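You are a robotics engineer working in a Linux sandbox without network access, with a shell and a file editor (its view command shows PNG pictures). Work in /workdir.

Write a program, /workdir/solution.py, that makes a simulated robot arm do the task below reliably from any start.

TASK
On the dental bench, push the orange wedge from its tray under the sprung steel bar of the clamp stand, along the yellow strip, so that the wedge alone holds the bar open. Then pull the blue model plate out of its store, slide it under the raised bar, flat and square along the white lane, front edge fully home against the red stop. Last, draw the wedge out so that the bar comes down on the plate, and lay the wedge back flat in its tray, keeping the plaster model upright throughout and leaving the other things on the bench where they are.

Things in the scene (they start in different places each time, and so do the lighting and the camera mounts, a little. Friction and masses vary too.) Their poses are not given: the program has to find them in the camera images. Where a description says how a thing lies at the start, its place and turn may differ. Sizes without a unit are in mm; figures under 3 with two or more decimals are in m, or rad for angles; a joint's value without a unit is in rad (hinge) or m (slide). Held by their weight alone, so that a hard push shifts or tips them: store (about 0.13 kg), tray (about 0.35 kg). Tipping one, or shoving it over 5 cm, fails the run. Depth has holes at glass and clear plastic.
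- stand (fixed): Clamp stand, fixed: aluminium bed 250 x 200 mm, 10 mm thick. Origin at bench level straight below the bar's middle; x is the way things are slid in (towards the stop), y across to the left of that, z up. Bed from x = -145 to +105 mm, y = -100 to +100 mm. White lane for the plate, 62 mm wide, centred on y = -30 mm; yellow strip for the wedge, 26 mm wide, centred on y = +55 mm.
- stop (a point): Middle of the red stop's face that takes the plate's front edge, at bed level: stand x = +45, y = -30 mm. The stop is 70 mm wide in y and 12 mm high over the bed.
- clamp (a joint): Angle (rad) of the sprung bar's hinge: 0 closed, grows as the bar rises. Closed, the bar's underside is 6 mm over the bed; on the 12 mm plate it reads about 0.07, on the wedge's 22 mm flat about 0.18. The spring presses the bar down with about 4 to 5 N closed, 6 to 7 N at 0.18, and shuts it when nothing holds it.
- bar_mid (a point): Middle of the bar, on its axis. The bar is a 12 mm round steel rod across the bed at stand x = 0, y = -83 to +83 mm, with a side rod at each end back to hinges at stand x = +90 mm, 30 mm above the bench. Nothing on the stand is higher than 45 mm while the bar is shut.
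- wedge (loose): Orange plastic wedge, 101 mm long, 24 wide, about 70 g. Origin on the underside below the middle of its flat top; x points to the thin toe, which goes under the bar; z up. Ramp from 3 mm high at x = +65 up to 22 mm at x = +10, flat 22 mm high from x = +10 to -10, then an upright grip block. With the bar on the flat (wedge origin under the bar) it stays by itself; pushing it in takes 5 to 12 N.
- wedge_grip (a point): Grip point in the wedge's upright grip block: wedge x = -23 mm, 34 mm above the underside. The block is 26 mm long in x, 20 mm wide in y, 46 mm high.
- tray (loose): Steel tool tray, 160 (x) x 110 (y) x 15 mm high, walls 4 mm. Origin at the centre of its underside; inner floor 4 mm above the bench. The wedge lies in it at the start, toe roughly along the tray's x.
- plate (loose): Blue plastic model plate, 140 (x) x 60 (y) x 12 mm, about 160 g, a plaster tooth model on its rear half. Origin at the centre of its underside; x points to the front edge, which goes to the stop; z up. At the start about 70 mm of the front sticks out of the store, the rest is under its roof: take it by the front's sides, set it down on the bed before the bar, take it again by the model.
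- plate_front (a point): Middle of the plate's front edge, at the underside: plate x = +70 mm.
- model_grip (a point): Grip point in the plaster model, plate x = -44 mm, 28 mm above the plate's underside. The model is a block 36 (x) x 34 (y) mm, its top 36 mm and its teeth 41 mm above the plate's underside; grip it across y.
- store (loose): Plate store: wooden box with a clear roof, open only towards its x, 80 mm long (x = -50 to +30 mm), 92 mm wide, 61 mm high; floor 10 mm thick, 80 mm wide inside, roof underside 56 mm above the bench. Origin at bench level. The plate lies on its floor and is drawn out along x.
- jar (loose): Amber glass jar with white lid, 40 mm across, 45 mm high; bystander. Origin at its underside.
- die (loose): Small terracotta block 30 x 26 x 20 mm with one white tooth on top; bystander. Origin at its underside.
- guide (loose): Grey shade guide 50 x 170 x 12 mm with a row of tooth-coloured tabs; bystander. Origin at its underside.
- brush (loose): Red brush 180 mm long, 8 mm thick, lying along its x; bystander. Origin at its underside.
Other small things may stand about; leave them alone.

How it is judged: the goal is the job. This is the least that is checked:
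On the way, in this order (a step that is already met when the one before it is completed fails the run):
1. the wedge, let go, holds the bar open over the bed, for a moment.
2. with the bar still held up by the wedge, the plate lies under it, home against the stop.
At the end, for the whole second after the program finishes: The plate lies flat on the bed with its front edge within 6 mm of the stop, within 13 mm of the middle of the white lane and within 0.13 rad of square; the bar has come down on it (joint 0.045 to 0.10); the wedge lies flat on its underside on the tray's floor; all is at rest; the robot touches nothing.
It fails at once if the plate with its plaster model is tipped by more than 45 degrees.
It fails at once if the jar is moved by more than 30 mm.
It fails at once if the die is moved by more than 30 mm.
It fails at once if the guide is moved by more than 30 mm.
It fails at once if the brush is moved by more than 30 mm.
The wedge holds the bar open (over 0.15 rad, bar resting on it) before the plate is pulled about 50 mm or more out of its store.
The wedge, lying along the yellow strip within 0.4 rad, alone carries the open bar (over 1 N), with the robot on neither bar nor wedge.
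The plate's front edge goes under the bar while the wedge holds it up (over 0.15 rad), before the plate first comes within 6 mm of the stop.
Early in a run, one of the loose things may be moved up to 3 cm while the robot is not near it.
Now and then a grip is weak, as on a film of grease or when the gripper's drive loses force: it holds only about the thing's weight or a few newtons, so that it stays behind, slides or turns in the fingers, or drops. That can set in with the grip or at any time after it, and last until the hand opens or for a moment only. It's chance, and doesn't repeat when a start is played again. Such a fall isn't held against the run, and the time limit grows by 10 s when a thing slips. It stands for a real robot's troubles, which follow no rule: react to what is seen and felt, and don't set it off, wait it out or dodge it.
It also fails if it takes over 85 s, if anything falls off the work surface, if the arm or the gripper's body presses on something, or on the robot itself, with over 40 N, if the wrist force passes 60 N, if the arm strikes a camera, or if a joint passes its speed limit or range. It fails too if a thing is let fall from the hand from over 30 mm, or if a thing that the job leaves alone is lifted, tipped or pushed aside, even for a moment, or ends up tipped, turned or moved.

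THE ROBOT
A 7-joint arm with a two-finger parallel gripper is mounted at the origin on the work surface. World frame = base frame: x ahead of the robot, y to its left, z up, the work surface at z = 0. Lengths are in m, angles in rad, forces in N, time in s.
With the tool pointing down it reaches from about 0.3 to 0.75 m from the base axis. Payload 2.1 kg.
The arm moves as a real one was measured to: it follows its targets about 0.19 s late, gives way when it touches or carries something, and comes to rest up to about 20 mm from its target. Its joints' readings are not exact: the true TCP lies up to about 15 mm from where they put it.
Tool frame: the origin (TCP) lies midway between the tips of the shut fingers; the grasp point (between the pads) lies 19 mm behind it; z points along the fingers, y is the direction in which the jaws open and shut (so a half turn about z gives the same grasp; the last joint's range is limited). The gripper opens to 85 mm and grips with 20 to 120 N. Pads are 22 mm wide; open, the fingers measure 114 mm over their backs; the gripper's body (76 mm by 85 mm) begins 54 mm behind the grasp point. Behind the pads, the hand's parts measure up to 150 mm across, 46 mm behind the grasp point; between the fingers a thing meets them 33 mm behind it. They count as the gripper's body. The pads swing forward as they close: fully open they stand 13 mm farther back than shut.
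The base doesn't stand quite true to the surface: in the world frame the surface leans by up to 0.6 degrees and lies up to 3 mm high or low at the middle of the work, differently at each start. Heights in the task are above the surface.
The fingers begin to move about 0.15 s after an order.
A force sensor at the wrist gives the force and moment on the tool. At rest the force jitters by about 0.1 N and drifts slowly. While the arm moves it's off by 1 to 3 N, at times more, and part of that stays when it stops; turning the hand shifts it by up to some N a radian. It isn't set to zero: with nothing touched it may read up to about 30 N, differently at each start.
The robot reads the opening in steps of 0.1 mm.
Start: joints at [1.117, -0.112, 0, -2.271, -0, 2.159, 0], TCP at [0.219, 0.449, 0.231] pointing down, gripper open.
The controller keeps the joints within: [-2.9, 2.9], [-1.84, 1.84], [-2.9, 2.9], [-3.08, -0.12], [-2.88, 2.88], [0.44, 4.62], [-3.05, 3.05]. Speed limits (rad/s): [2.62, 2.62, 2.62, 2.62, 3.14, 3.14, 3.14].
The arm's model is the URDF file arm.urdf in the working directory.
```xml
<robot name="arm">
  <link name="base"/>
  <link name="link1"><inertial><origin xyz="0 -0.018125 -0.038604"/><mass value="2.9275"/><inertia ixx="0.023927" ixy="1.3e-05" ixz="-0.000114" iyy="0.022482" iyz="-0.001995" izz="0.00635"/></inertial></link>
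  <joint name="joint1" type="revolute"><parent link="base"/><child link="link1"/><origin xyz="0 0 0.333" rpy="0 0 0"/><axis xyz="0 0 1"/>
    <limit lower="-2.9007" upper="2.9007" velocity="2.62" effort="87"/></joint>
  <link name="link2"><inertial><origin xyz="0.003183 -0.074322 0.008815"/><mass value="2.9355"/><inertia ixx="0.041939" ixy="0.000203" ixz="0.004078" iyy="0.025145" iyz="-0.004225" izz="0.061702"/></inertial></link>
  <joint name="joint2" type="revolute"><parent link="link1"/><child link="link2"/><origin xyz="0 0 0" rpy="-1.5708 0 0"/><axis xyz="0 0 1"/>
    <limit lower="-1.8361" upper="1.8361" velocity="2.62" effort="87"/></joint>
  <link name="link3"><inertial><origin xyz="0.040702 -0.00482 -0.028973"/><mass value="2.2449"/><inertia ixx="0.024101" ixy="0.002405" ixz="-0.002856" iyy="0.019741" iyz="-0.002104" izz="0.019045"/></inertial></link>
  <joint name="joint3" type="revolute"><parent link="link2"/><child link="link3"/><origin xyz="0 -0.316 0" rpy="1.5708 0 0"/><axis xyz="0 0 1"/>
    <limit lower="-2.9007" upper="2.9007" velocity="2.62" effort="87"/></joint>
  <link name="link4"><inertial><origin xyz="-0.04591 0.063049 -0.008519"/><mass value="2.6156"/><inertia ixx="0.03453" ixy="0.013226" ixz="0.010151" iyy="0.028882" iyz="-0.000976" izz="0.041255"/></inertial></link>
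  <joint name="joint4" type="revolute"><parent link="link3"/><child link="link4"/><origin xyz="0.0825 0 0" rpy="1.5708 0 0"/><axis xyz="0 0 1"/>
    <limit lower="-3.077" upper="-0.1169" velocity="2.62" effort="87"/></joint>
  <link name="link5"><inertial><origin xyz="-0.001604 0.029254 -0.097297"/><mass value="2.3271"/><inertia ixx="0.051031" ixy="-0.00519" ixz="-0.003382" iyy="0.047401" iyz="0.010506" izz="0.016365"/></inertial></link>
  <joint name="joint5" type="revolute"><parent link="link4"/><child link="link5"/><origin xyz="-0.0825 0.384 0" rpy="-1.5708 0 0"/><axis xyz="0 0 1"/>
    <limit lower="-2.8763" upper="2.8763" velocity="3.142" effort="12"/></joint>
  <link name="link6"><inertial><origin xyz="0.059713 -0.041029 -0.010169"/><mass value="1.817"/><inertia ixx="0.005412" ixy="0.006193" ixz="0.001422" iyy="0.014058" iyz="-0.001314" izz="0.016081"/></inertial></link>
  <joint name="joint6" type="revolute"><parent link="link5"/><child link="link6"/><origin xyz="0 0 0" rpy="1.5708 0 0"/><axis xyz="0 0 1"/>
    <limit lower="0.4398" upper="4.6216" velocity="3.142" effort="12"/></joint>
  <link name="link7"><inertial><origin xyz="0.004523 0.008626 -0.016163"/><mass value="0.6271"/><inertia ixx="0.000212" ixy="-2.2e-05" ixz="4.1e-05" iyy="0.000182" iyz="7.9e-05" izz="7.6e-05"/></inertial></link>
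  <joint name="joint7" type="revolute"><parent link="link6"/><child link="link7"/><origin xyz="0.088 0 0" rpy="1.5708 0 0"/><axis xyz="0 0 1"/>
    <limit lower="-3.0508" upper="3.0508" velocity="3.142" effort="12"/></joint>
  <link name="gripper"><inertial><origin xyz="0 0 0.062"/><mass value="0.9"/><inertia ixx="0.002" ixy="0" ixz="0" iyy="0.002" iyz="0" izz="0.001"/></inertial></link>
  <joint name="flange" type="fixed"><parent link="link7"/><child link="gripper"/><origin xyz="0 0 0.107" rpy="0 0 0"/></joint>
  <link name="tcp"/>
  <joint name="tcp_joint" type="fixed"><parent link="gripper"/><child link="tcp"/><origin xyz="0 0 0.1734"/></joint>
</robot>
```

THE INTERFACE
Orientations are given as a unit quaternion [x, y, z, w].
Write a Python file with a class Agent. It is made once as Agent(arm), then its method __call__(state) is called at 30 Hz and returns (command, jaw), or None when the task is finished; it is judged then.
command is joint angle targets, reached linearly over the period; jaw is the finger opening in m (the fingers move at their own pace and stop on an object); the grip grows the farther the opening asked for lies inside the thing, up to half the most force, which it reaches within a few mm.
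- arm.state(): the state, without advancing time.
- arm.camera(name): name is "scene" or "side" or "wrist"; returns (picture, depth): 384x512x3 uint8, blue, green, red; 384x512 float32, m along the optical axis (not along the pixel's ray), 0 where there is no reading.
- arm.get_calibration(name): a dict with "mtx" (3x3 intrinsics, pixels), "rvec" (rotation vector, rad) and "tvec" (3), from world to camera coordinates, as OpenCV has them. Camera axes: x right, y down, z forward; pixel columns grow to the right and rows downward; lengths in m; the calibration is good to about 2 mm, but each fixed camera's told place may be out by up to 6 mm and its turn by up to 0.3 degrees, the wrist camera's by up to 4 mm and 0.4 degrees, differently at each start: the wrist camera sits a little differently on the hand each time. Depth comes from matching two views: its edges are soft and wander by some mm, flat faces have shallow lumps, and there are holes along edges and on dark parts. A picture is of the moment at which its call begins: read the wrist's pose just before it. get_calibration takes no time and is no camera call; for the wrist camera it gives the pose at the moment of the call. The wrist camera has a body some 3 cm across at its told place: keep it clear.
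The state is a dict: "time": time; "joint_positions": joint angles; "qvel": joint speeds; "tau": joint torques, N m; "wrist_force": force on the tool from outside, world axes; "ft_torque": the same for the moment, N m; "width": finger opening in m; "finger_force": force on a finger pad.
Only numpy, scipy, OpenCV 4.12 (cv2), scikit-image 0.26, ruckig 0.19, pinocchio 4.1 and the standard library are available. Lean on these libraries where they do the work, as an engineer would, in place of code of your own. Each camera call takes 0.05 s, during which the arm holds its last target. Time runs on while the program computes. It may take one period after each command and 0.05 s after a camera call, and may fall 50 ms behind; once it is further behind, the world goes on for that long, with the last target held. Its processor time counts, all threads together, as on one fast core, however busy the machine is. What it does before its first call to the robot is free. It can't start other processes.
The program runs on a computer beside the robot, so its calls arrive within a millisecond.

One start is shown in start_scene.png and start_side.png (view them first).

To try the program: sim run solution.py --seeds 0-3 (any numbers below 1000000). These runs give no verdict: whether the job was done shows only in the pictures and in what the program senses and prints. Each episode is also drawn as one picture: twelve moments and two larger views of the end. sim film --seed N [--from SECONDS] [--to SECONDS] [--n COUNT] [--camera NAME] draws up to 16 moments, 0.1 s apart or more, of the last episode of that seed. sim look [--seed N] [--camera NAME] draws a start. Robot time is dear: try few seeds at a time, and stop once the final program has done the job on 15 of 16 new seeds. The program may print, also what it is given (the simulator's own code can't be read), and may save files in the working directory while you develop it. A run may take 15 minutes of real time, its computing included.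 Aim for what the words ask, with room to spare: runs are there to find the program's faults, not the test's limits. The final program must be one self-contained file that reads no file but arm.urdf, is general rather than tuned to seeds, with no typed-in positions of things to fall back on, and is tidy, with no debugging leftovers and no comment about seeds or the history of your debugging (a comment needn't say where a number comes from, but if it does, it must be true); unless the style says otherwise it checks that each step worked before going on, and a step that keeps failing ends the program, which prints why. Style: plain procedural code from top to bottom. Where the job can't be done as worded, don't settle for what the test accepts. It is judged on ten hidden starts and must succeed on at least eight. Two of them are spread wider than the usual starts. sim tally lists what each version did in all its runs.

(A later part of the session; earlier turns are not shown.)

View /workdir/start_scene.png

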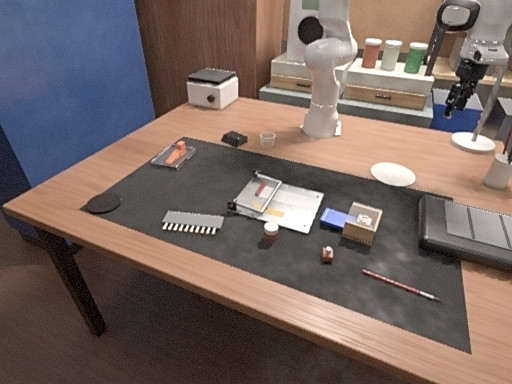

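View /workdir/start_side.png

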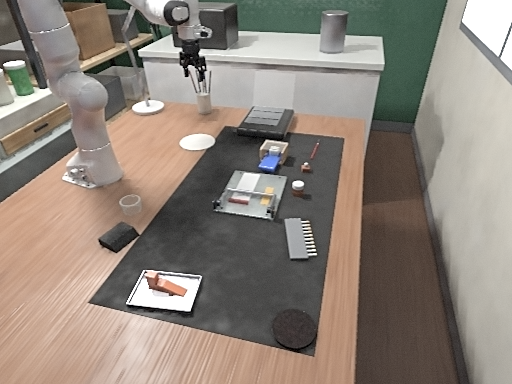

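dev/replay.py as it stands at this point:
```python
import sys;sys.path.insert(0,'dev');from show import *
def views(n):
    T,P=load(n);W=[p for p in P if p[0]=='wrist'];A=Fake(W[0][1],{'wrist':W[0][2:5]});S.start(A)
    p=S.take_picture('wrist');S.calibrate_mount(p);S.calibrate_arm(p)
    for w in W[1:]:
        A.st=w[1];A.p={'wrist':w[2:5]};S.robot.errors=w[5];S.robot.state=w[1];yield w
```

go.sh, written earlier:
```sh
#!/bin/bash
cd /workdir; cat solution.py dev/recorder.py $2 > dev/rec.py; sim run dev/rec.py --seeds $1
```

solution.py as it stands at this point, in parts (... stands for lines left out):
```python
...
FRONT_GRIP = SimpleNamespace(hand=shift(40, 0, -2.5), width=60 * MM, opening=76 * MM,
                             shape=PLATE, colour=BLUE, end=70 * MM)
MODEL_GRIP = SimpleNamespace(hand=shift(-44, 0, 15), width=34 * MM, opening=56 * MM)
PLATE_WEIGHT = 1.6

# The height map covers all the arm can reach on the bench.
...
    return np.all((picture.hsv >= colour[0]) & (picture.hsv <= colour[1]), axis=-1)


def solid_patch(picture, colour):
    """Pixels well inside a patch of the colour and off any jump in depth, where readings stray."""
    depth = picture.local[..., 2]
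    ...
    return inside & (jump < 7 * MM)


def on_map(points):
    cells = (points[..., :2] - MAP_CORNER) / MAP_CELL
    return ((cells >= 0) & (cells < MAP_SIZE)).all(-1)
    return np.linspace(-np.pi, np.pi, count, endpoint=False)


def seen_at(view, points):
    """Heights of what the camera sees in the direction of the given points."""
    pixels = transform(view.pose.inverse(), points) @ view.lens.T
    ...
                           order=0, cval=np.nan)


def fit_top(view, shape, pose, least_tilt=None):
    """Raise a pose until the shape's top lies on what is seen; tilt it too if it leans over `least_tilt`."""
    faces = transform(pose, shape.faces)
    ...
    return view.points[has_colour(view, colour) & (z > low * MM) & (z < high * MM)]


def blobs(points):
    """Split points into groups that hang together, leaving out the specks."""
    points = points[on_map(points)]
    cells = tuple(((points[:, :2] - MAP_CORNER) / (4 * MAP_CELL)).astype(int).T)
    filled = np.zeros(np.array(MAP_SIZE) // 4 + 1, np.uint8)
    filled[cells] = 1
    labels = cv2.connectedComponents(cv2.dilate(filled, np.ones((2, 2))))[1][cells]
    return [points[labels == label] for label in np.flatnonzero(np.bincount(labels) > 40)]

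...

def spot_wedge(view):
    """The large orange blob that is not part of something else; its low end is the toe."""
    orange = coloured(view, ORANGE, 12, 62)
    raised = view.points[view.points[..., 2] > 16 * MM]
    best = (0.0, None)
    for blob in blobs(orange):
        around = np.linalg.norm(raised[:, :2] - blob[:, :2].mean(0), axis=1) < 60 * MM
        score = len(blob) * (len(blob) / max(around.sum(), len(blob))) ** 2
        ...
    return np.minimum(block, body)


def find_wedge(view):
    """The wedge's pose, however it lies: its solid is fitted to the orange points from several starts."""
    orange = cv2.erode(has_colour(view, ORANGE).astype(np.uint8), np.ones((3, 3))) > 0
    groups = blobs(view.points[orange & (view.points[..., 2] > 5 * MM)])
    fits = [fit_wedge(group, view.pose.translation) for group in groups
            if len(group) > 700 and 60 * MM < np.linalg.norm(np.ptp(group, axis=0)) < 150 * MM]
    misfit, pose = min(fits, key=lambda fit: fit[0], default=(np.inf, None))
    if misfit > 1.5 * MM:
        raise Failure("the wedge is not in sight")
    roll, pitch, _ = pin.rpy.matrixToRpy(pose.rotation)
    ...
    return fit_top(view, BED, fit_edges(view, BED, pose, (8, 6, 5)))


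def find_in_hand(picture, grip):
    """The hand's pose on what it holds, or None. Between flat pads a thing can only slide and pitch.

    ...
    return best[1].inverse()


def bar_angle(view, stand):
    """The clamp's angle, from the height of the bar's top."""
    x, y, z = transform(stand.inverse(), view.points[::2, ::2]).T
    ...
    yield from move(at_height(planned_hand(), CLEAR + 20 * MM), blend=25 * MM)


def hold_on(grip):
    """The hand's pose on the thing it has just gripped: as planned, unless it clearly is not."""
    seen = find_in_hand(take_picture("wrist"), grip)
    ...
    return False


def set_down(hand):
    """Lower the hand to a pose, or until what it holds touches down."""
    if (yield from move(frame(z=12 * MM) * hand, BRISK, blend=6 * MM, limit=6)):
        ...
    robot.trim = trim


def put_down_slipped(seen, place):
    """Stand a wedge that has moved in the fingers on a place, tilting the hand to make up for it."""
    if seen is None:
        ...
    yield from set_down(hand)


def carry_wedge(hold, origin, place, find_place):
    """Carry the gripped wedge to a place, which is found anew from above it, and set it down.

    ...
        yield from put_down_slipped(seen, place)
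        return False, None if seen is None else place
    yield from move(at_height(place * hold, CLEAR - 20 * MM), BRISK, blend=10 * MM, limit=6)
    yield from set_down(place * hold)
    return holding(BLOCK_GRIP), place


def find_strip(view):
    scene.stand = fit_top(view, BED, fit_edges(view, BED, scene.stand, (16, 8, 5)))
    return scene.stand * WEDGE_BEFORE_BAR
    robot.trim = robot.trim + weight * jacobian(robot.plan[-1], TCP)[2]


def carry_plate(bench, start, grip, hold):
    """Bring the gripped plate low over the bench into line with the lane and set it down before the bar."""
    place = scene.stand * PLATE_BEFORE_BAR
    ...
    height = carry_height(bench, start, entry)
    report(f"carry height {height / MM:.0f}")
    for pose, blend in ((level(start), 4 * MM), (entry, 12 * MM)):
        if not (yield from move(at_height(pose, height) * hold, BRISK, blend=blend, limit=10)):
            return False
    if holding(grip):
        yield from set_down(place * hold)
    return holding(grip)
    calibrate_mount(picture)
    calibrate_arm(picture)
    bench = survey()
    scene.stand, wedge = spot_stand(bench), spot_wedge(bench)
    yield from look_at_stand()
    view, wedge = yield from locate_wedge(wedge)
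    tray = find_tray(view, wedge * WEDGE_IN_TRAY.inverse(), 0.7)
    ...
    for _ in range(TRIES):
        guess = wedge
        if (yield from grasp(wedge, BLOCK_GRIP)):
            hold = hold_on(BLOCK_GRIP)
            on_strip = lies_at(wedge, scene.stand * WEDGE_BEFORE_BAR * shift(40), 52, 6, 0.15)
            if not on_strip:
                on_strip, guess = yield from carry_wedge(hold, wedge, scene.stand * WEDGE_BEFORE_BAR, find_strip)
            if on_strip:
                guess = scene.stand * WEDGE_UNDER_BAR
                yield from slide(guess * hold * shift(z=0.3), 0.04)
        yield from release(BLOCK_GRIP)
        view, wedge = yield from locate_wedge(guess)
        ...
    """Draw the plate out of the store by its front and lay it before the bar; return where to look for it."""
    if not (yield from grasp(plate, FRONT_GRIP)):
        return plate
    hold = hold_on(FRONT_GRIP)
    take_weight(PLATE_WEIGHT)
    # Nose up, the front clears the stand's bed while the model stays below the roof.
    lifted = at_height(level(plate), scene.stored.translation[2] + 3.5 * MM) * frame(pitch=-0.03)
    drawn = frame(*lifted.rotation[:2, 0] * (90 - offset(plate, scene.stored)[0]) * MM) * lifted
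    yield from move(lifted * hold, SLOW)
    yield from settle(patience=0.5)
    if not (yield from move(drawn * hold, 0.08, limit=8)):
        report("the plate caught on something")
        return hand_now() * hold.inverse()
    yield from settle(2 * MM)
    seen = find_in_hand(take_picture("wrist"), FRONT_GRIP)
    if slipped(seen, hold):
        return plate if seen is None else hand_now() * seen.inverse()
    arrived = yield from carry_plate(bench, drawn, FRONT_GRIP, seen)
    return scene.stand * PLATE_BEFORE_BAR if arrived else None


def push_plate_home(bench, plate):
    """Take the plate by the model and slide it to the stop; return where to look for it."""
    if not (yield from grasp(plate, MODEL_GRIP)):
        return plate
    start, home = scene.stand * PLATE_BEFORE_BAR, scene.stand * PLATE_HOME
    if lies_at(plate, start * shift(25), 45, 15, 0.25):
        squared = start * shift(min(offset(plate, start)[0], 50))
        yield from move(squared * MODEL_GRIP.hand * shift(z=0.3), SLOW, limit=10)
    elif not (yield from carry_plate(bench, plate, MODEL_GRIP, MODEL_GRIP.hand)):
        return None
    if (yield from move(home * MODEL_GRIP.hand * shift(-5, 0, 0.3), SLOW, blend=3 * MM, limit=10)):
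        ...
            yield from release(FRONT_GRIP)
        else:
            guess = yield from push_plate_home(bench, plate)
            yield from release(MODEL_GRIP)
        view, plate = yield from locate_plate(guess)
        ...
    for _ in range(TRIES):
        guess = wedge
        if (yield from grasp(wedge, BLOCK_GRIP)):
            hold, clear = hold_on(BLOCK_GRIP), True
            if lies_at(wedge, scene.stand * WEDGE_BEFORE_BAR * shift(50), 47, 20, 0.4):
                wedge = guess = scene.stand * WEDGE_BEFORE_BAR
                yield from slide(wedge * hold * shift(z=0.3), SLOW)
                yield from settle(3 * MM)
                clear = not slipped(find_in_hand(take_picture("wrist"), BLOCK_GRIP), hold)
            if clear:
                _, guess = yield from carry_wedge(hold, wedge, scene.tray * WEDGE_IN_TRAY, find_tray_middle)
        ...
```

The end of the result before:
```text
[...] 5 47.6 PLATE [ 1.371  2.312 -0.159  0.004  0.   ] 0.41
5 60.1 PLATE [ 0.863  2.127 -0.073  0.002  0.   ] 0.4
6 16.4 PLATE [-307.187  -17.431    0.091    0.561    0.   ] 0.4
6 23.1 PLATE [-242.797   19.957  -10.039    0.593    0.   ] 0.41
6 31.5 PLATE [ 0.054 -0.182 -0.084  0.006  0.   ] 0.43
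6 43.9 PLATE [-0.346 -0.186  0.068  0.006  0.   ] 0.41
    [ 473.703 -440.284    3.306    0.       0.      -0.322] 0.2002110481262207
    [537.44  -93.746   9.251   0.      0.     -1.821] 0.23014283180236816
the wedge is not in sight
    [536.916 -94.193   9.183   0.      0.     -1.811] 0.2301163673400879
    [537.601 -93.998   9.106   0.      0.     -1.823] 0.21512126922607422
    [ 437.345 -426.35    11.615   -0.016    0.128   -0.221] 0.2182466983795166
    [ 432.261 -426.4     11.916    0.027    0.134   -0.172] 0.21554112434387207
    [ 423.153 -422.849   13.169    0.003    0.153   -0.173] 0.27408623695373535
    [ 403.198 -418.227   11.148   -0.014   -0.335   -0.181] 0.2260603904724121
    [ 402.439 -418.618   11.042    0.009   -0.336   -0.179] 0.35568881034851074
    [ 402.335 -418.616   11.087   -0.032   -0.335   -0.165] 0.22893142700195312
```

```bash
cd /workdir; dev/go.sh 10-17 > log1.txt; grep -v "drawn" log1.txt | grep -Ev "in hand -?[01]\.[0-9] -?[01]\.[0-9] 0.0[02] (5[89]|6.)|carry height 18|printed"
```

```text
seed 10: ran (9.32 s, 0.2 s of it while the program computed)
  peaks (forces smoothed over 0.04 s; joint_speed as a share of its limit): {'wrist_N': 1.24, 'joint_speed': 0.42}
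    record 9
      8.0 s  giving up: the wedge is not in sight
seed 11: ran (47.54 s, 0.81 s of it while the program computed)
  peaks (forces smoothed over 0.04 s; joint_speed as a share of its limit): {'wrist_N': 8.92, 'joint_speed': 0.58}
    record 10
     16.5 s  wedge [2.3, -1.58, -0.14, -0.01, 0.0]
     16.5 s  the wedge holds the bar open at 0.17 rad
     22.7 s  carry height 42
     27.4 s  plate [-58.73, -0.36, -0.3, -0.0, 0.0]
     33.7 s  plate [0.15, 0.88, -0.09, 0.01, 0.0]
     33.7 s  the plate is home against the stop
     43.9 s  wedge [-0.02, 0.32, -0.48, 0.02, 0.0]
     43.9 s  the wedge lies in its tray
     46.1 s  done: bar at 0.060 rad, plate -0.3 mm from the stop, 1.1 mm and 0.008 rad off the lane
seed 12: ran (34.62 s, 0.68 s of it while the program computed)
  peaks (forces smoothed over 0.04 s; joint_speed as a share of its limit): {'wrist_N': 7.81, 'joint_speed': 0.67}
    record 7
     15.0 s  wedge [3.92, -1.03, -0.15, -0.01, 0.0]
     15.0 s  the wedge holds the bar open at 0.17 rad
     25.3 s  plate [-59.07, 0.35, -0.17, -0.01, 0.0]
     33.1 s  plate [0.51, 0.33, -0.09, 0.0, 0.0]
     33.1 s  the plate is home against the stop
     33.1 s  giving up: the wedge has fallen over 1.58 -0.34
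seed 13: ran (32.51 s, 0.79 s of it while the program computed)
  peaks (forces smoothed over 0.04 s; joint_speed as a share of its limit): {'wrist_N': 6.38, 'joint_speed': 0.78}
    record 8
      8.2 s  in hand -21.1 16.3 1.36 59
      8.2 s  the grip has slipped by 27 mm and 1.36 rad
     11.8 s  wedge [435.9, -308.94, -6.17, 1.63, 0.0]
     15.0 s  in hand -21.0 16.8 1.36 59
     15.0 s  the grip has slipped by 27 mm and 1.36 rad
     18.4 s  wedge [441.08, -311.19, -6.19, 1.66, 0.0]
     21.6 s  in hand -21.0 16.4 1.38 58
     21.6 s  the grip has slipped by 27 mm and 1.38 rad
     24.6 s  wedge [441.3, -310.33, -6.25, 1.66, 0.0]
     28.1 s  in hand -21.4 15.8 1.38 58
     28.1 s  the grip has slipped by 27 mm and 1.38 rad
     31.1 s  wedge [441.81, -309.48, -6.41, 1.65, 0.0]
     31.1 s  giving up: the wedge could not be pushed under the bar
seed 14: ran (34.76 s, 0.54 s of it while the program computed)
  peaks (forces smoothed over 0.04 s; joint_speed as a share of its limit): {'wrist_N': 7.91, 'joint_speed': 0.7}
    record 11
     15.5 s  wedge [3.2, -0.99, -0.22, 0.0, 0.0]
     15.5 s  the wedge holds the bar open at 0.17 rad
     26.2 s  plate [-58.13, -0.69, -0.22, -0.01, 0.0]
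     33.3 s  plate [-0.77, 0.16, -0.16, 0.0, 0.0]
     33.3 s  the plate is home against the stop
     33.3 s  giving up: the wedge has fallen over 1.57 -0.34
seed 15: ran (38.53 s, 0.42 s of it while the program computed)
  peaks (forces smoothed over 0.04 s; joint_speed as a share of its limit): {'wrist_N': 6.2, 'joint_speed': 0.74}
    record 12
      8.8 s  in hand 6.2 22.2 1.38 60
      8.8 s  the grip has slipped by 23 mm and 1.38 rad
     12.1 s  wedge [537.41, -6.3, -6.03, 2.11, 0.0]
     15.2 s  in hand 6.4 22.2 1.38 59
     15.2 s  the grip has slipped by 23 mm and 1.38 rad
     18.5 s  wedge [537.66, -6.95, -6.27, 2.08, 0.0]
     28.7 s  wedge [3.13, -0.6, 0.13, -0.02, 0.0]
     28.7 s  the wedge holds the bar open at 0.17 rad
     34.3 s  in hand 24.6 2.0 0.08 41
     34.3 s  the grip has slipped by 25 mm and 0.08 rad
     37.2 s  giving up: too little of the plate is in sight
seed 16: ran (31.83 s, 0.38 s of it while the program computed)
  peaks (forces smoothed over 0.04 s; joint_speed as a share of its limit): {'wrist_N': 11.06, 'joint_speed': 0.67}
    record 13
      8.3 s  in hand -23.4 16.6 1.38 59
      8.3 s  the grip has slipped by 29 mm and 1.38 rad
     11.8 s  wedge [268.81, -233.18, -5.9, 1.87, 0.0]
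     15.0 s  in hand -23.2 16.4 1.38 59
     15.0 s  the grip has slipped by 28 mm and 1.38 rad
     17.9 s  wedge [268.74, -233.12, -5.94, 1.86, 0.0]
     21.0 s  in hand -22.4 16.5 1.38 59
     21.0 s  the grip has slipped by 28 mm and 1.38 rad
     24.3 s  wedge [268.68, -232.64, -6.12, 1.86, 0.0]
     27.4 s  in hand -23.8 16.1 1.38 31
     27.4 s  the grip has slipped by 29 mm and 1.38 rad
     30.4 s  wedge [269.08, -232.46, -6.11, 1.86, 0.0]
     30.4 s  giving up: the wedge could not be pushed under the bar
seed 17: ran (29.99 s, 0.21 s of it while the program computed)
  peaks (forces smoothed over 0.04 s; joint_speed as a share of its limit): {'wrist_N': 5.89, 'joint_speed': 0.77}
    record 14
      7.8 s  in hand -18.5 16.4 1.38 59
      7.8 s  the grip has slipped by 25 mm and 1.38 rad
     10.7 s  wedge [322.09, -211.4, -6.51, 1.26, 0.0]
     13.8 s  in hand -18.3 16.7 1.38 59
     13.8 s  the grip has slipped by 25 mm and 1.38 rad
     16.6 s  wedge [321.92, -211.64, -6.29, 1.25, 0.0]
     19.7 s  in hand -18.6 16.7 1.38 59
     19.7 s  the grip has slipped by 25 mm and 1.38 rad
     22.6 s  wedge [321.18, -211.97, -6.35, 1.24, 0.0]
     25.7 s  in hand -18.0 16.7 1.38 59
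     25.7 s  the grip has slipped by 25 mm and 1.38 rad
     28.6 s  wedge [320.51, -211.99, -6.27, 1.24, 0.0]
     28.6 s  giving up: the wedge could not be pushed under the bar
8 run
```

```bash
cd /workdir; cat > dev/pick.py <<'E'
import sys;sys.path.insert(0,'dev');from replay import *
out=[]
for a in sys.argv[1:]:
    n,t=a.split(':');T,P=load(int(n));w=min([p for p in P if p[0]=='wrist'],key=lambda p:abs(p[1]['time']-float(t)))
    im=w[3].copy();v=S.SimpleNamespace(hsv=cv2.cvtColor(cv2.blur(im,(2,2)),cv2.COLOR_BGR2HSV));d=im.copy();d[S.has_colour(v,S.ORANGE)]=(0,255,0);d[S.has_colour(v,S.BLUE)]=(255,255,0);d[w[4]==0]=(0,0,255)
    cv2.putText(im,'%s %.1f'%(n,w[1]['time']),(5,20),0,.7,(0,255,255),2);out.append(np.vstack([im,d]))
while len(out)%4:out.append(out[0]*0)
cv2.imwrite('m.png',np.vstack([np.hstack(out[k:k+4]) for k in range(0,len(out),4)]))
E
python3 dev/pick.py 9:5 9:8 7:33.1 8:7.2 8:8.2 12:8.8 12:34.3 12:37.2
```

View /workdir/m.png

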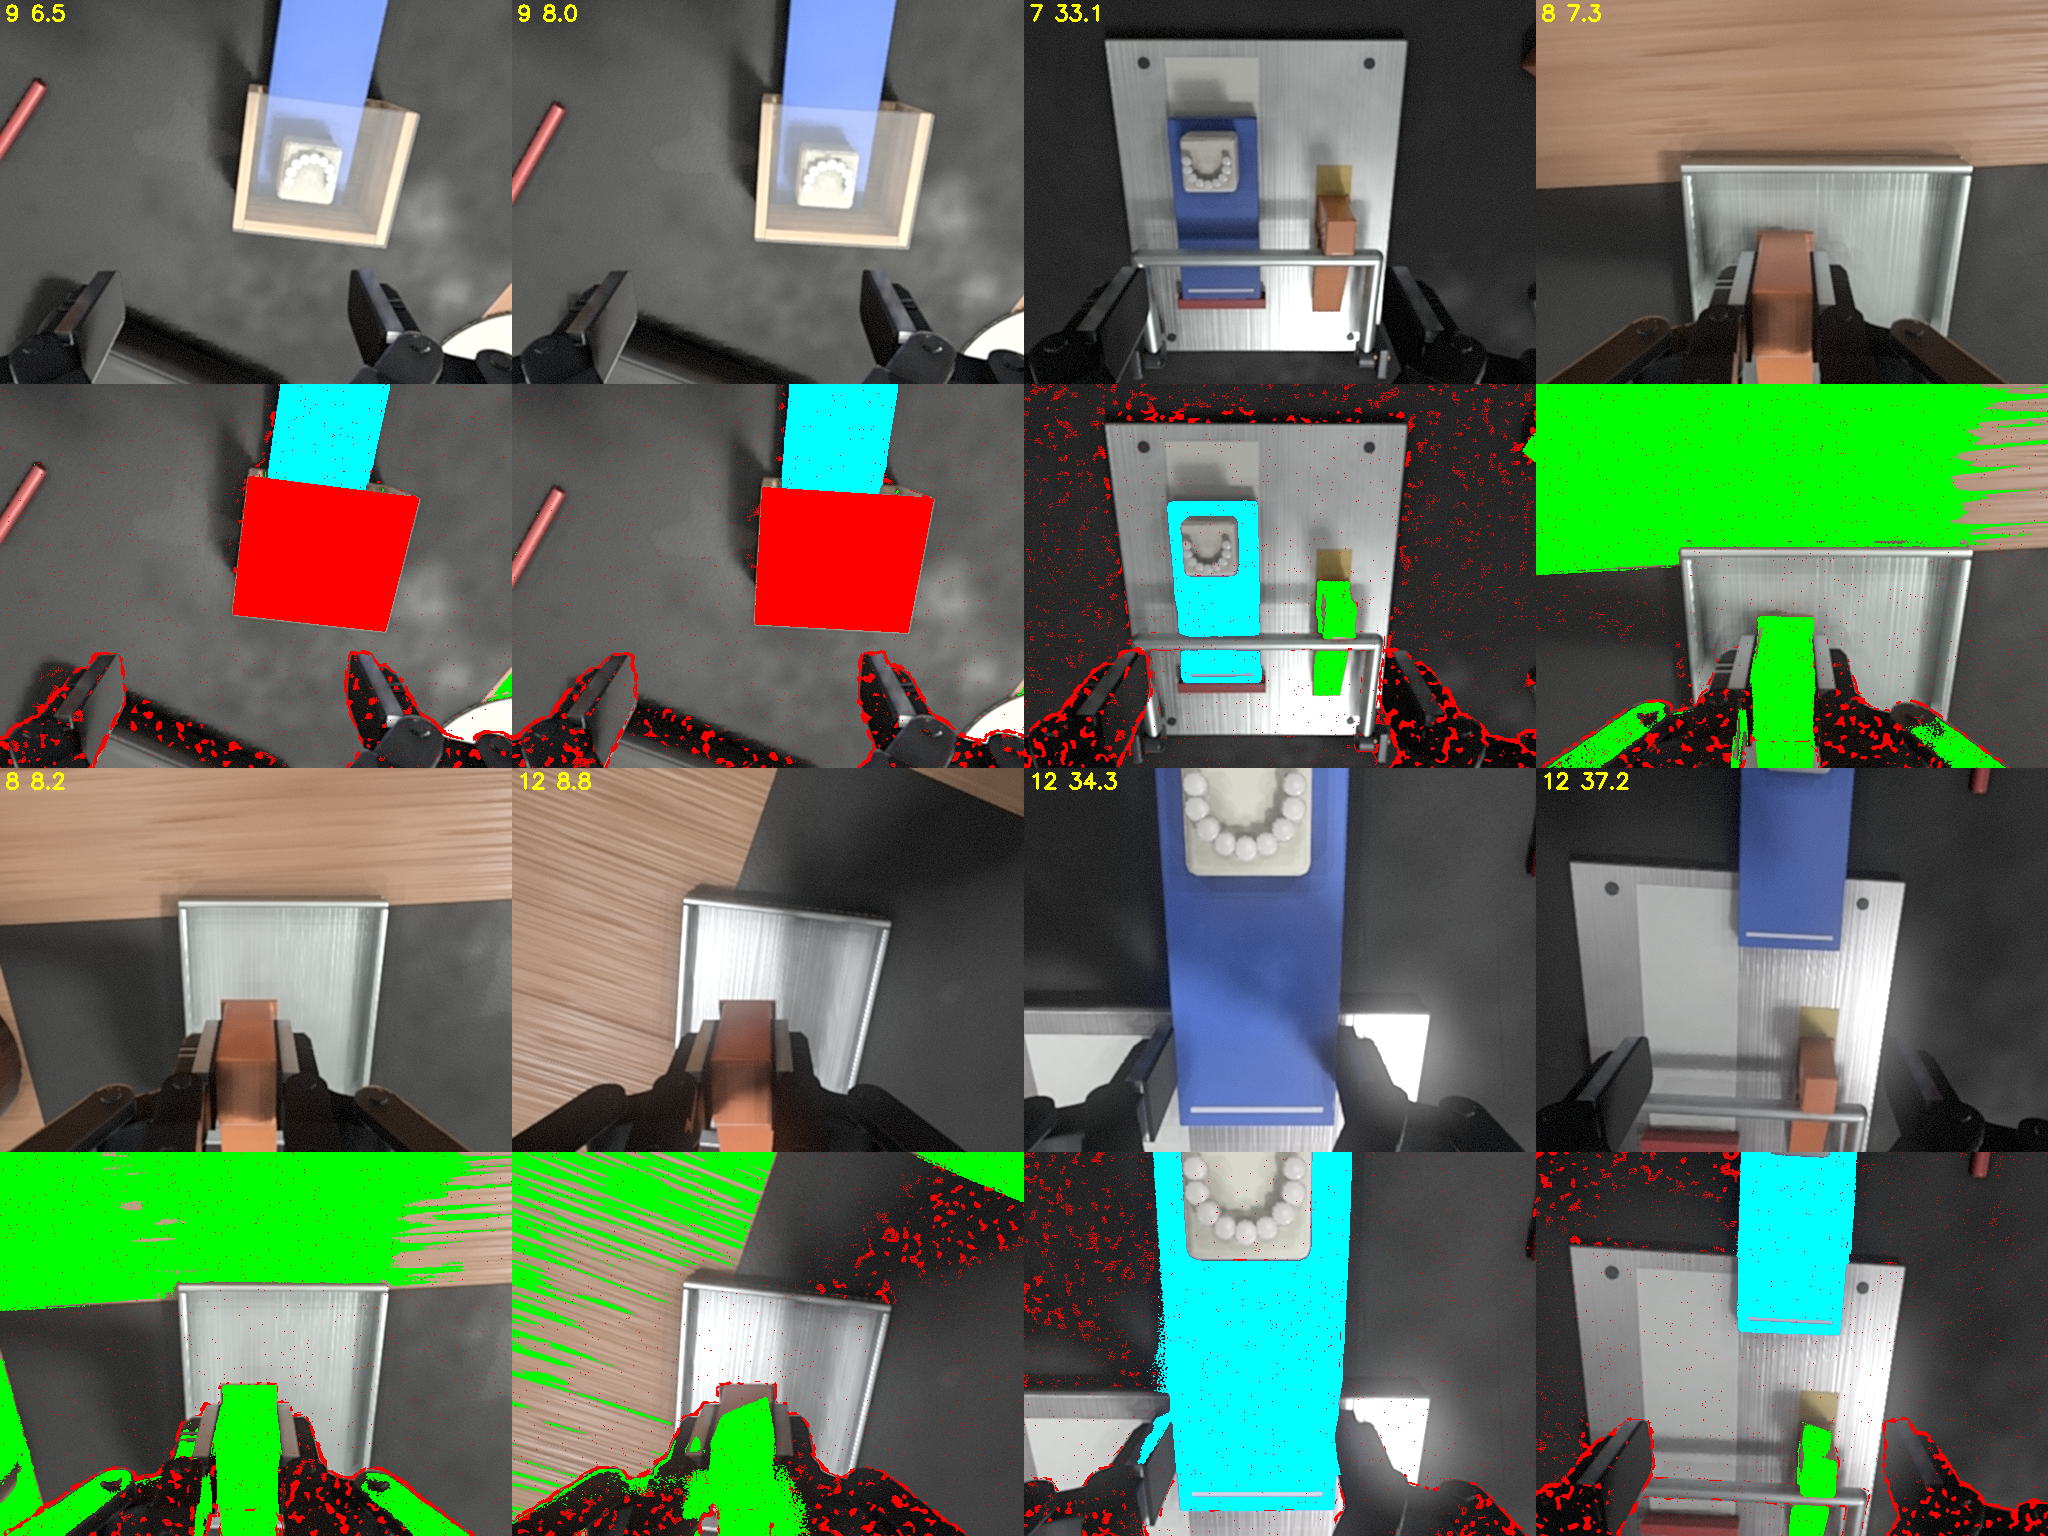

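```bash
cd /workdir; python3 - <<'E'
exec(open('dev/ed.py').read())
between("# Grips:","PLATE_WEIGHT",'''
def patch(xs, ys, zs):
    """Points filling a flat patch, from its (low, high) extents in mm."""
    axes = [np.linspace(low, high, 6 if high > low else 1) for low, high in (xs, ys, zs)]
    return np.stack(np.meshgrid(*axes), axis=-1).reshape(-1, 3) * MM


# Grips: the hand's pose on the thing, the thing's width there, the opening to come in with,
# and patches of the thing that the wrist camera sees while it is held.
BLOCK_GRIP = SimpleNamespace(hand=shift(-24.5, 0, 15), width=20 * MM, opening=46 * MM,
                             patches=[patch((-36, -36), (-5, 5), (10, 22)), patch((-36, -36), (-5, 5), (28, 38)),
                                      patch((-29, -17), (-5, 5), (46, 46))])
FRONT_GRIP = SimpleNamespace(hand=shift(40, 0, -2), width=60 * MM, opening=76 * MM,
                             patches=[patch((-10, 10), (-20, 20), (12, 12)), patch((58, 62), (-20, 20), (12, 12))])
MODEL_GRIP = SimpleNamespace(hand=shift(-44, 0, 15), width=34 * MM, opening=56 * MM)
''')
between("def solid_patch","def on_map",'''def well_inside(picture, colour):
    return cv2.erode(has_colour(picture, colour).astype(np.uint8), np.ones((3, 3))) > 0


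''')
between("def seen_at","def fit_top",'''def sample(picture, values, points):
    """Per-pixel values in the direction of points given in the camera's frame."""
    u, v, w = np.moveaxis(points @ picture.lens.T, -1, 0)
    return map_coordinates(values, [v / w, u / w], order=0, cval=np.nan)


def seen_at(view, points):
    """Heights of what the camera sees in the direction of the given points."""
    return sample(view, view.points[..., 2], transform(view.pose.inverse(), points))


''')
rep('''    orange = coloured(view, ORANGE, 12, 62)
''','''    orange = coloured(view, ORANGE, 12, 62)
    store = (scene.stored * shift(-35)).translation
    orange = orange[np.linalg.norm(orange[:, :2] - store[:2], axis=1) > 95 * MM]  # its wood can look orange
''')
rep("    scene.stand, wedge = spot_stand(bench), spot_wedge(bench)\n","    scene.stand, scene.stored = spot_stand(bench), spot_plate(bench)\n    wedge = spot_wedge(bench)\n")
between("def find_wedge(view):","    if misfit > 1.5",'''def find_wedge(view):
    """The wedge's pose, however it lies, from fitting its solid to the raised orange points."""
    orange = view.points[well_inside(view, ORANGE) & (view.points[..., 2] > 5 * MM)]
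    fits = [fit_wedge(blob, view.pose.translation) for blob in blobs(orange, gap=4)
            if len(blob) > 700 and 65 * MM < np.linalg.norm(np.ptp(blob[:, :2], axis=0)) < 160 * MM]
    misfit, pose = min(fits, key=lambda fit: fit[0], default=(np.inf, None))
    report(f"misfit {misfit / MM:.2f}")
''')
rep('''def blobs(points):
    """Split points into groups that hang together, leaving out the specks."""''','''def blobs(points, gap):
    """Split points into groups, bridging gaps of `gap` cells of 8 mm and leaving out the specks."""''')
rep("cv2.dilate(filled, np.ones((2, 2)))","cv2.dilate(filled, np.ones((gap + 1, gap + 1)))")
rep("blobs(orange):","blobs(orange, gap=1):")
between("def find_in_hand","def bar_angle",'''def held_as_gripped(picture, grip):
    """Whether the thing is still in the hand, where it was gripped."""
    if not holding(grip):
        report("the hand has lost what it held")
        return False
    for points in grip.patches:
        points = transform(robot.mount.inverse() * grip.hand.inverse(), points)
        miss = np.abs(sample(picture, picture.local[..., 2], points) - points[:, 2])
        report(f"patch {np.nanmedian(miss) / MM:.1f} {np.isfinite(miss).sum()}")
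        if np.sum(miss > 6 * MM) > np.sum(miss <= 6 * MM):
            report("the grip has slipped")
            return False
    return True


def find_hand_on_wedge(picture):
    """The hand's pose on a lifted wedge that has slipped, or None. Between the pads it can only slide and pitch."""
    points = transform(robot.mount, picture.local[well_inside(picture, ORANGE)])
    points = points[(np.abs(points[:, 1]) < 6 * MM) & (transform(hand_now(), points)[:, 2] > 20 * MM)]
    if len(points) < 200 or not holding(BLOCK_GRIP):
        return None
    points = points[::len(points) // 200]
    best = (np.inf, None)
    for pitch in np.arange(-0.7, 1.4, 0.02):
        x, _, z = transform(frame(pitch=-pitch), points).T
        pose = frame(pitch=pitch) * frame(np.percentile(x, 8), 0.0, np.percentile(z, 95)) * shift(36, 0, -46)
        misfit = np.minimum(np.abs(wedge_distance(transform(pose.inverse(), points))), 4 * MM).mean()
        if misfit < best[0]:
            best = (misfit, pose)
    return best[1].inverse()


''')
between("def hold_on(","def set_down","")
between("def put_down_slipped","def find_strip",'''def put_down_slipped(picture, place):
    """Stand a wedge that has moved in the fingers on a place, tilting the hand to make up for it."""
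    hand = find_hand_on_wedge(picture)
    if hand is not None:
        pitch = np.clip(pin.rpy.matrixToRpy(hand.rotation)[1], -0.6, 0.6)
        report(f"slipped to {np.round(offset(hand, BLOCK_GRIP.hand), 2).tolist()}")
        hand = place * frame(*(hand * shift(z=19)).translation, pitch=pitch) * shift(z=-19)
        yield from move(at_height(hand, planned_hand().translation[2]), BRISK)
        yield from set_down(hand)


def carry_wedge(origin, place, find_place):
    """Carry the gripped wedge to a place, which is found anew from above it, and set it down.

    Returns whether it got there firmly held, and where to look for it (None if it fell on the way).
    """
    yield from move(at_height(planned_hand(), CLEAR))
    yield from settle(3 * MM)
    picture = take_picture("wrist")
    if not held_as_gripped(picture, BLOCK_GRIP):
        yield from put_down_slipped(picture, origin)
        return False, origin
    yield from move(at_height(place * BLOCK_GRIP.hand, CLEAR))
    view = yield from look()
    place = find_place(view)
    if not held_as_gripped(view, BLOCK_GRIP):
        yield from put_down_slipped(view, place)
        return False, place if holding(BLOCK_GRIP) else None
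    yield from move(at_height(place * BLOCK_GRIP.hand, CLEAR - 20 * MM), BRISK, blend=10 * MM, limit=6)
    yield from set_down(place * BLOCK_GRIP.hand)
    return holding(BLOCK_GRIP), place


''')
rep("def carry_plate(bench, start, grip, hold):","def carry_plate(bench, start, grip):")
rep("at_height(pose, height) * hold","at_height(pose, height) * grip.hand");rep("set_down(place * hold)","set_down(place * grip.hand)")
rep("            hold = hold_on(BLOCK_GRIP)\n","");rep("carry_wedge(hold, ","carry_wedge(");rep("slide(guess * hold *","slide(guess * BLOCK_GRIP.hand *")
rep("    hold = hold_on(FRONT_GRIP)\n","");rep("lifted * hold","lifted * FRONT_GRIP.hand");rep("drawn * hold","drawn * FRONT_GRIP.hand");rep("* hold.inverse()","* FRONT_GRIP.hand.inverse()")
between("    seen = find_in_hand(take_picture(\"wrist\"), FRONT_GRIP)","    return scene.stand * PLATE_BEFORE_BAR if",'''    if not held_as_gripped(take_picture("wrist"), FRONT_GRIP):
        return None
    arrived = yield from carry_plate(bench, drawn, FRONT_GRIP)
''')
rep("MODEL_GRIP, MODEL_GRIP.hand)","MODEL_GRIP)")
rep("hold, clear = hold_on(BLOCK_GRIP), True","clear = True");rep("wedge * hold *","wedge * BLOCK_GRIP.hand *")
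rep('not slipped(find_in_hand(take_picture("wrist"), BLOCK_GRIP), hold)','held_as_gripped(take_picture("wrist"), BLOCK_GRIP)')
save()
E
cat > dev/all.py <<'E'
import sys,warnings;sys.path.insert(0,'dev');from replay import *
warnings.simplefilter('ignore')
from multiprocessing import Pool
def one(n):
  L=[];msg=[];S.report=lambda t:msg.append(t);out=[]
  T,P=load(n);S.start(Fake(P[1][1],{p[0]:p[2:5] for p in P[:3]}));b=S.survey();S.scene.stand=S.spot_stand(b);S.scene.stored=S.spot_plate(b);L.append('== %d survey %s %s %s'%(n,pv(S.scene.stand),pv(S.scene.stored),pv(S.spot_wedge(b))))
  for w in views(n):
    t=w[1]['time'];wd=w[1]['width'];msg.clear();s=''
    if .055<wd<.062:s='held plate %s'%S.held_as_gripped(S.take_picture('wrist'),S.FRONT_GRIP)
    if wd<.025:
        p=S.take_picture('wrist');s='held wedge %s'%S.held_as_gripped(p,S.BLOCK_GRIP)
        if S.hand_now().translation[2]>.06:
            h=S.find_hand_on_wedge(p);s+=' %s'%(h and np.array(S.offset(h,S.BLOCK_GRIP.hand)).round(2))
    if wd>.07:
        v=look();h=S.offset(S.hand_now(),S.scene.stand)
        if abs(h[0]+55)<20 and abs(h[1]-10)<20 and h[2]>140:S.scene.stand=S.find_stand(v,S.scene.stand);s+='stand '
        for f,nm in((S.find_wedge,'W'),(S.find_plate,'P')):
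            try:s+=' %s%s'%(nm,np.array(S.offset(f(v),S.scene.stand)).round(2))
            except S.Failure as e:
                if 'not in sight' not in str(e):s+=' !!%s'%e
    L.append('%d %.1f %s %s'%(n,t,s,' '.join(m.replace('patch ','|') for m in msg)))
  return '\n'.join(L)
if __name__=='__main__':print('\n'.join(Pool(4).map(one,list(map(int,sys.argv[1:])))))
E
OMP_NUM_THREADS=1 python3 dev/all.py $(seq 3 14) | sed 's/  */ /g'
```

```text
== 3 survey [480. -72. 0. -1.44] [540. 270. 10. -1.396] [ 428.642 -403.191 0. -0.061]
3 2.8 stand misfit inf
3 4.6 W[308.81 -99.76 3.98 1.43 0. ] misfit 0.70
3 6.8 held wedge True |0.8 36 |0.6 36 |0.6 35
3 7.8 held wedge True [ 0.55 0. -0.91 0. 0.02] |0.7 36 |0.4 34 |0.5 36
3 9.6 held wedge True [-0. 0. -0.74 0. 0. ] |0.8 36 |0.7 36 |0.5 35
3 14.6 stand W[-0. 53.9 9.84 -0.01 0. ] misfit 0.78
3 16.3 P[-329.26 112.41 9.93 -0.15 0. ] misfit inf
3 18.5 held plate True |nan 0 |0.8 36
3 21.9 held plate True |0.6 36 |0.5 36
3 23.8 P[-246.63 99.49 -0.19 -0.13 0. ] misfit inf
3 32.5 stand W[ 0.07 53.67 9.97 -0. 0. ] P[-24.87 -29.39 9.91 -0.01 0. ] misfit 0.67
3 34.9 held wedge True |0.7 36 |0.6 36 |0.7 36
3 36.7 held wedge False |10.8 36 the grip has slipped
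3 38.5 stand W[-73.58 56.35 9.57 0.01 0. ] P[-25.46 -29.18 10. -0.01 0. ] misfit 0.81
3 40.8 held wedge True |1.5 36 |1.1 36 |0.4 36
3 41.4 held wedge True |1.9 36 |0.7 36 |0.5 36
3 42.3 held wedge True [ 0.1 0. -0.95 0. 0.02] |1.6 36 |1.1 36 |0.5 36
3 44.1 held wedge True [-0.07 0. -0.9 0. 0. ] |1.4 36 |0.7 36 |0.4 35
3 47.1 W[318.14 -97.87 3.55 1.36 0. ] misfit 0.72
3 49.0 stand P[-25.53 -29.46 9.94 -0.01 0. ] misfit inf
== 4 survey [480. -36. 0. -1.571] [648. 186. 10. -1.92] [ 525.742 -280.462 0. 0.223]
4 2.9 stand P[-228.99 159.67 9.22 -0.37 0. ] misfit inf
4 5.0 W[236.04 54.29 3.34 1.8 0. ] misfit 0.72
4 7.2 held wedge True |1.3 36 |1.6 35 |0.5 36
4 8.1 held wedge True [ 0.86 0. -0.73 0. 0. ] |1.0 36 |1.2 36 |0.4 36
4 10.2 held wedge True [ 1.23 0. -0.77 0. 0.02] |0.9 36 |1.3 36 |0.4 36
4 15.1 stand W[ 0.24 53.84 9.44 0. 0. ] !!too little of the plate is in sight misfit 0.70
4 16.6 P[-230.79 158.06 9.67 -0.35 0. ] misfit inf
4 18.7 held plate True |nan 0 |0.8 36
4 21.9 held plate True |0.5 36 |0.8 36
4 23.7 W[-1.36 54.38 9.77 -0.01 0. ] !!too little of the plate is in sight misfit 0.64
4 32.2 stand W[-0.62 53.68 9.81 0. 0. ] P[-24.79 -26.87 9.87 0. 0. ] misfit 0.72
4 34.6 held wedge True |0.6 36 |0.8 36 |0.3 36
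4 36.4 held wedge True |0.6 36 |0.9 36 |0.4 36
4 37.2 held wedge True [ 0.56 0. -0.61 0. 0. ] |0.8 36 |0.5 36 |0.4 36
4 39.3 held wedge True [ 0.55 0. -0.37 0. 0. ] |1.2 36 |0.9 36 |0.5 36
4 42.4 W[226.65 60.6 3.49 1.81 0. ] misfit 0.74
4 44.6 stand P[-24.78 -26.73 9.95 0. 0. ] misfit inf
== 5 survey [528. 36. 0. -1.702] [558. 294. 10. -1.745] [ 438.99 -295.324 0. 0.183]
5 3.0 stand misfit inf
5 5.2 W[333.95 -49.09 3.49 1.76 0. ] misfit 0.73
5 7.4 held wedge True |0.9 36 |0.4 35 |0.7 36
5 8.3 held wedge True [ 0.29 0. -0.24 0. 0. ] |1.0 36 |0.7 36 |0.4 36
5 10.4 held wedge True [ 0.3 0. -0.26 0. 0.02] |0.7 36 |0.6 36 |0.5 36
5 15.3 stand W[-0.34 52.88 9.67 0.02 0. ] misfit 0.84
5 16.5 P[-247.37 11.74 9.87 -0.41 0. ] misfit inf
5 18.9 held plate True |nan 0 |1.0 36
5 20.9 held plate True |0.8 36 |0.4 36
5 23.0 stand W[-0.12 53.04 9.7 0.01 0. ] P[-168.9 -23.22 7.31 -0.41 0.1 ] misfit 0.79
5 32.8 stand W[ 0.52 52.51 9.88 0.02 0. ] P[-25.09 -30.77 9.88 -0.04 0. ] misfit 0.68
5 41.1 stand W[ 0.19 52.75 9.52 0.02 0. ] P[-27.31 -27.21 9.81 0.01 0. ] misfit 0.68
5 47.6 stand W[ 0.31 52.38 9.69 0.01 0. ] P[-23.63 -27.69 9.84 0. 0. ] misfit 0.77
5 50.1 held wedge True |1.0 36 |0.5 35 |0.4 36
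5 51.8 held wedge True |0.8 36 |0.8 36 |0.5 36
5 52.7 held wedge True [ 0.1 0. -0.05 0. 0. ] |0.7 36 |0.5 36 |0.7 36
5 54.8 held wedge True [ 0.5 0. -0.26 0. 0. ] |1.2 36 |0.6 36 |0.5 36
5 57.9 W[337.09 -49.71 3.5 1.89 0. ] misfit 0.84
5 60.1 stand P[-24.14 -27.87 9.93 0. 0. ] misfit inf
== 6 survey [504. -48. 0. -1.702] [504. 294. 10. -1.047] [ 517.73 -336.686 0. 3.006]
6 3.0 stand misfit inf
6 5.0 W[280.49 45.27 3.61 -1.61 0. ] misfit 0.69
6 7.1 held wedge True |1.4 36 |0.4 36 |0.6 36
6 8.1 held wedge True [-0.15 0. -1.13 0. 0. ] |1.0 35 |0.9 36 |0.7 36
6 10.0 held wedge True [-0.04 0. -0.92 0. 0. ] |1.4 36 |0.9 36 |0.5 36
6 14.9 stand W[ 0.74 53.48 10.05 0. 0. ] misfit 0.69
6 16.4 P[-332.19 -47.43 10.09 0.56 0. ] misfit inf
6 18.6 held plate True |nan 0 |0.6 36
6 21.2 held plate True |0.5 36 |0.4 36
6 23.1 P[-267.8 -10.04 -0.04 0.59 0. ] misfit inf
6 31.5 stand W[ 0.14 53.36 10.07 0. 0. ] P[-24.95 -30.18 9.92 0.01 0. ] misfit 0.65
6 33.9 held wedge True |1.0 36 |0.7 36 |0.5 35
6 35.7 held wedge True |1.0 36 |0.8 36 |0.4 36
6 36.5 held wedge True [ 0.08 0. -0.28 0. 0. ] |0.8 36 |0.5 36 |0.4 36
6 38.6 held wedge True [-0.01 0. -0.38 0. 0. ] |0.7 36 |0.7 36 |0.6 36
6 41.7 W[287.52 24.42 3.7 1.75 0. ] misfit 0.73
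6 43.9 stand P[-25.35 -30.19 10.07 0.01 0. ] misfit inf
== 7 survey [552. -12. 0. -1.702] [492. 252. 10. -1.571] [ 516.195 -279.391 0. -0.045]
7 3.0 stand misfit inf
7 5.0 W[266.6 18.5 3.63 1.61 0. ] misfit 0.65
7 7.2 held wedge True |2.5 36 |2.2 36 |0.5 36
7 8.2 held wedge True [-0.71 0. -0.12 0. 0. ] |1.7 36 |1.9 35 |0.6 36
7 10.1 held wedge True [-0.97 0. -0.14 0. 0. ] |3.0 36 |2.5 36 |0.5 36
7 15.0 stand W[-0.07 53.93 9.85 -0.01 0. ] misfit 0.65
7 16.4 P[-241.83 -91.21 9.84 0.11 0. ] misfit inf
7 18.7 held plate True |nan 0 |0.8 36
7 21.6 held plate True |1.0 36 |0.5 36
7 25.3 stand W[ 0.41 54.04 9.89 -0.01 0. ] P[-84.1 -29.62 9.82 -0.01 0. ] misfit 0.63
7 33.1 stand W[ 0.3 54.05 9.77 -0. 0. ] P[-24.49 -29.63 9.97 0. 0. ] misfit 0.51
== 8 survey [660. 24. 0. -1.702] [522. 306. 10. -1.396] [ 350.015 -378.782 0. -0.111]
8 3.1 stand misfit inf
8 5.0 W[ 430.73 -253.94 3.69 1.64 0. ] misfit 0.76
8 7.3 held wedge True |0.6 35 |0.8 36 |0.3 36
8 8.2 held wedge True [ 0.24 0. -0.77 0. 0.02] |0.7 36 |0.9 36 |0.4 36
8 11.8 W[ 431.87 -254.02 3.88 1.63 0. ] misfit 0.72
8 14.1 held wedge True |0.8 35 |1.2 35 |0.4 36
8 15.0 held wedge True [ 0.04 0. -0.79 0. 0.02] |0.8 36 |0.8 36 |0.4 36
8 18.4 W[ 437.08 -256.19 3.81 1.66 0. ] misfit 0.72
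8 20.6 held wedge True |0.6 36 |0.6 35 |0.5 36
8 21.6 held wedge True [ 0.51 0. -0.87 0. 0.02] |0.8 36 |0.7 36 |0.3 36
8 24.6 W[ 437.3 -255.33 3.75 1.66 0. ] misfit 0.73
8 27.2 held wedge True |0.9 36 |0.6 36 |0.5 36
8 28.1 held wedge True [ 0.77 0. -0.89 0. 0.02] |1.1 36 |0.7 36 |0.6 36
8 31.1 W[ 437.81 -254.48 3.59 1.65 0. ] misfit 0.65
== 9 survey [528. -72. 0. -1.702] [510. 216. 10. -1.222] [ 502.458 -358.375 0. -2.863]
9 3.1 stand misfit inf
9 6.5 !!too little of the plate is in sight misfit inf
9 7.4 !!too little of the plate is in sight misfit inf
9 8.0 !!too little of the plate is in sight misfit inf
== 10 survey [ 396. -180. 0. -1.833] [396. 264. 10. -1.571] [ 605.729 -350.893 0. 0.22 ]
10 3.1 stand misfit inf
10 5.4 W[117.6 237.9 3.46 1.99 0. ] misfit 0.59
10 8.4 held wedge True |1.4 36 |1.6 36 |1.2 36
10 9.3 held wedge True [-0.38 0. 0.4 0. 0. ] |1.0 36 |1.4 36 |0.9 35
10 11.6 held wedge True [-0.32 0. 0.22 0. 0.02] |1.9 36 |2.0 35 |1.0 36
10 16.5 stand W[-1.68 53.43 9.86 -0.01 0. ] misfit 0.85
10 18.1 P[-418.22 -77.96 9.81 -0.31 0. ] misfit inf
10 20.2 held plate True |nan 0 |0.9 36
10 22.7 held plate True |0.8 35 |0.7 36
10 27.4 stand W[-1.87 53.37 9.73 -0.02 0. ] P[-83.76 -30.35 9.7 -0. 0. ] misfit 0.79
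10 33.7 stand W[-1.73 53.4 9.83 -0.02 0. ] P[-24.98 -29.14 9.94 0.01 0. ] misfit 0.86
10 36.1 held wedge True |1.6 36 |1.3 36 |0.9 36
10 37.8 held wedge True |1.2 35 |1.1 36 |0.9 36
10 38.7 held wedge True [-0.39 0. 0.22 0. 0. ] |1.6 36 |1.2 36 |1.1 36
10 40.9 held wedge True [-0.2 0. 0.28 0. 0. ] |1.4 36 |1.0 36 |0.9 36
10 43.9 W[124.16 230.93 3.28 2. 0. ] misfit 0.60
10 46.1 stand P[-24.75 -28.95 9.98 0.01 0. ] misfit inf
== 11 survey [588. -60. 0. -1.44] [420. 210. 10. -1.92] [ 565.581 -341.266 0. 0.148]
11 2.8 stand misfit inf
11 4.7 W[267.6 -70.85 3.57 1.4 0. ] misfit 0.63
11 7.4 held wedge True |1.5 36 |0.6 36 |0.3 36
11 8.3 held wedge True [ 0.05 0. -0.46 0. 0.02] |1.4 36 |0.6 36 |0.4 36
11 10.1 held wedge True [ 0. 0. -0.57 0. 0.02] |1.3 36 |0.8 35 |0.4 36
11 15.1 stand W[-0.4 54.11 9.79 -0. 0. ] misfit 0.55
11 15.5 stand W[-0.79 54.01 9.8 0. 0. ] misfit 0.58
11 17.2 P[-290.43 -118.51 10.04 -0.46 0. ] misfit inf
11 19.6 held plate True |nan 0 |0.7 35
11 22.1 held plate True |0.6 36 |0.4 36
11 26.2 stand W[-0.64 53.98 9.77 -0.01 0. ] P[-83.12 -30.67 9.77 -0.01 0. ] misfit 0.58
11 33.3 stand W[-0.18 53.74 9.61 -0.01 0. ] P[-25.76 -29.85 9.78 0. 0. ] misfit 0.58
== 12 survey [528. 48. 0. -1.833] [612. 276. 10. -1.745] [ 455.424 -492.675 0. 0.426]
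12 3.1 stand P[-236.98 32.06 10.15 0. 0. ] misfit inf
12 5.5 W[533.64 48.92 4.09 2.15 0. ] misfit 0.63
12 7.9 held wedge True |2.3 36 |1.7 36 |0.3 36
12 8.8 held wedge True [-0.38 0. -0.59 0. 0.02] |2.6 36 |1.7 36 |0.5 35
12 12.1 W[533.41 48.7 3.97 2.11 0. ] misfit 0.55
12 14.3 held wedge True |1.7 36 |1.8 36 |0.4 36
12 15.2 held wedge True [-0.63 0. -0.52 0. 0. ] |2.4 36 |1.4 35 |0.3 36
12 18.5 W[533.66 48.05 3.73 2.08 0. ] misfit 0.61
12 20.7 held wedge True |2.7 36 |2.1 36 |0.3 36
12 21.6 held wedge True [-0.78 0. -0.73 0. 0. ] |2.4 36 |1.8 36 |0.3 36
12 23.9 held wedge True [-0.6 0. -0.76 0. 0. ] |2.5 36 |1.8 36 |0.3 36
12 28.7 stand W[-0.91 54.44 10.14 -0.02 0. ] misfit 0.58
12 29.9 P[-239.73 30. 9.9 0.02 0. ] misfit inf
12 31.9 held plate True |nan 0 |0.4 36
12 34.3 held plate True |5.8 36 |0.5 36
12 35.9 W[-1.77 53.96 9.93 -0. 0. ] !!too little of the plate is in sight misfit 0.59
12 36.7 W[-1.49 53.9 9.79 -0.01 0. ] !!too little of the plate is in sight misfit 0.51
12 37.2 W[-1.52 54.12 10. -0.01 0. ] !!too little of the plate is in sight misfit 0.50
== 13 survey [552. -36. 0. -1.702] [570. 216. 10. -1.396] [ 349.459 -291.703 0. 0.227]
13 3.0 stand misfit inf
13 5.2 W[ 264.51 -179.09 3.8 1.87 0. ] misfit 0.65
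13 7.4 held wedge True |1.1 36 |0.6 35 |1.2 36
13 8.3 held wedge True [ 0.27 0. -1.58 0. 0. ] |0.7 36 |0.6 36 |1.4 36
13 11.8 W[ 264.81 -178.18 4.1 1.87 0. ] misfit 0.71
13 14.1 held wedge True |1.1 36 |0.4 36 |1.0 36
13 15.0 held wedge True [ 0.31 0. -1.38 0. 0. ] |0.9 36 |0.5 36 |0.8 36
13 17.9 W[ 264.74 -178.12 4.06 1.86 0. ] misfit 0.67
13 20.1 held wedge True |0.8 36 |0.8 36 |0.8 36
13 21.0 held wedge True [ 0.88 0. -1.57 0. 0.02] |1.1 36 |0.6 36 |1.1 36
13 24.3 W[ 264.68 -177.64 3.88 1.86 0. ] misfit 0.71
13 26.5 held wedge True |0.7 35 |0.8 36 |1.3 36
13 27.4 held wedge True [ 0.95 0. -1.76 0. 0.02] |0.9 36 |0.8 36 |1.2 36
13 30.4 W[ 265.08 -177.46 3.89 1.86 0. ] misfit 0.69
== 14 survey [528. -96. 0. -1.571] [528. 270. 10. -1.047] [ 343.612 -402.896 0. -0.358]
14 2.8 stand misfit inf
14 4.6 W[ 319.32 -156.61 3.77 1.26 0. ] misfit 0.82
14 6.9 held wedge True |0.5 36 |1.1 36 |0.7 36
14 7.8 held wedge True [ 0.07 0. -0.15 0. 0.02] |0.8 36 |1.0 35 |0.7 36
14 10.7 W[ 318.09 -156.4 3.49 1.26 0. ] misfit 0.73
14 12.8 held wedge True |0.8 36 |1.5 36 |0.5 36
14 13.8 held wedge True [-0.08 0. -0.31 0. 0.02] |0.9 36 |1.6 36 |0.5 35
14 16.6 W[ 317.91 -156.74 3.74 1.25 0. ] misfit 0.78
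14 18.8 held wedge True |1.0 36 |0.9 36 |0.6 36
14 19.7 held wedge True [ 0.03 0. -0.38 0. 0.02] |0.9 36 |1.2 36 |0.7 36
14 22.6 W[ 317.09 -157.15 3.74 1.24 0. ] misfit 0.83
14 24.8 held wedge True |1.0 34 |1.9 36 |0.4 34
14 25.7 held wedge True [-0.29 0. -0.06 0. 0. ] |1.4 36 |1.5 36 |0.5 36
14 28.6 W[ 316.54 -156.94 3.77 1.24 0. ] misfit 0.74
```

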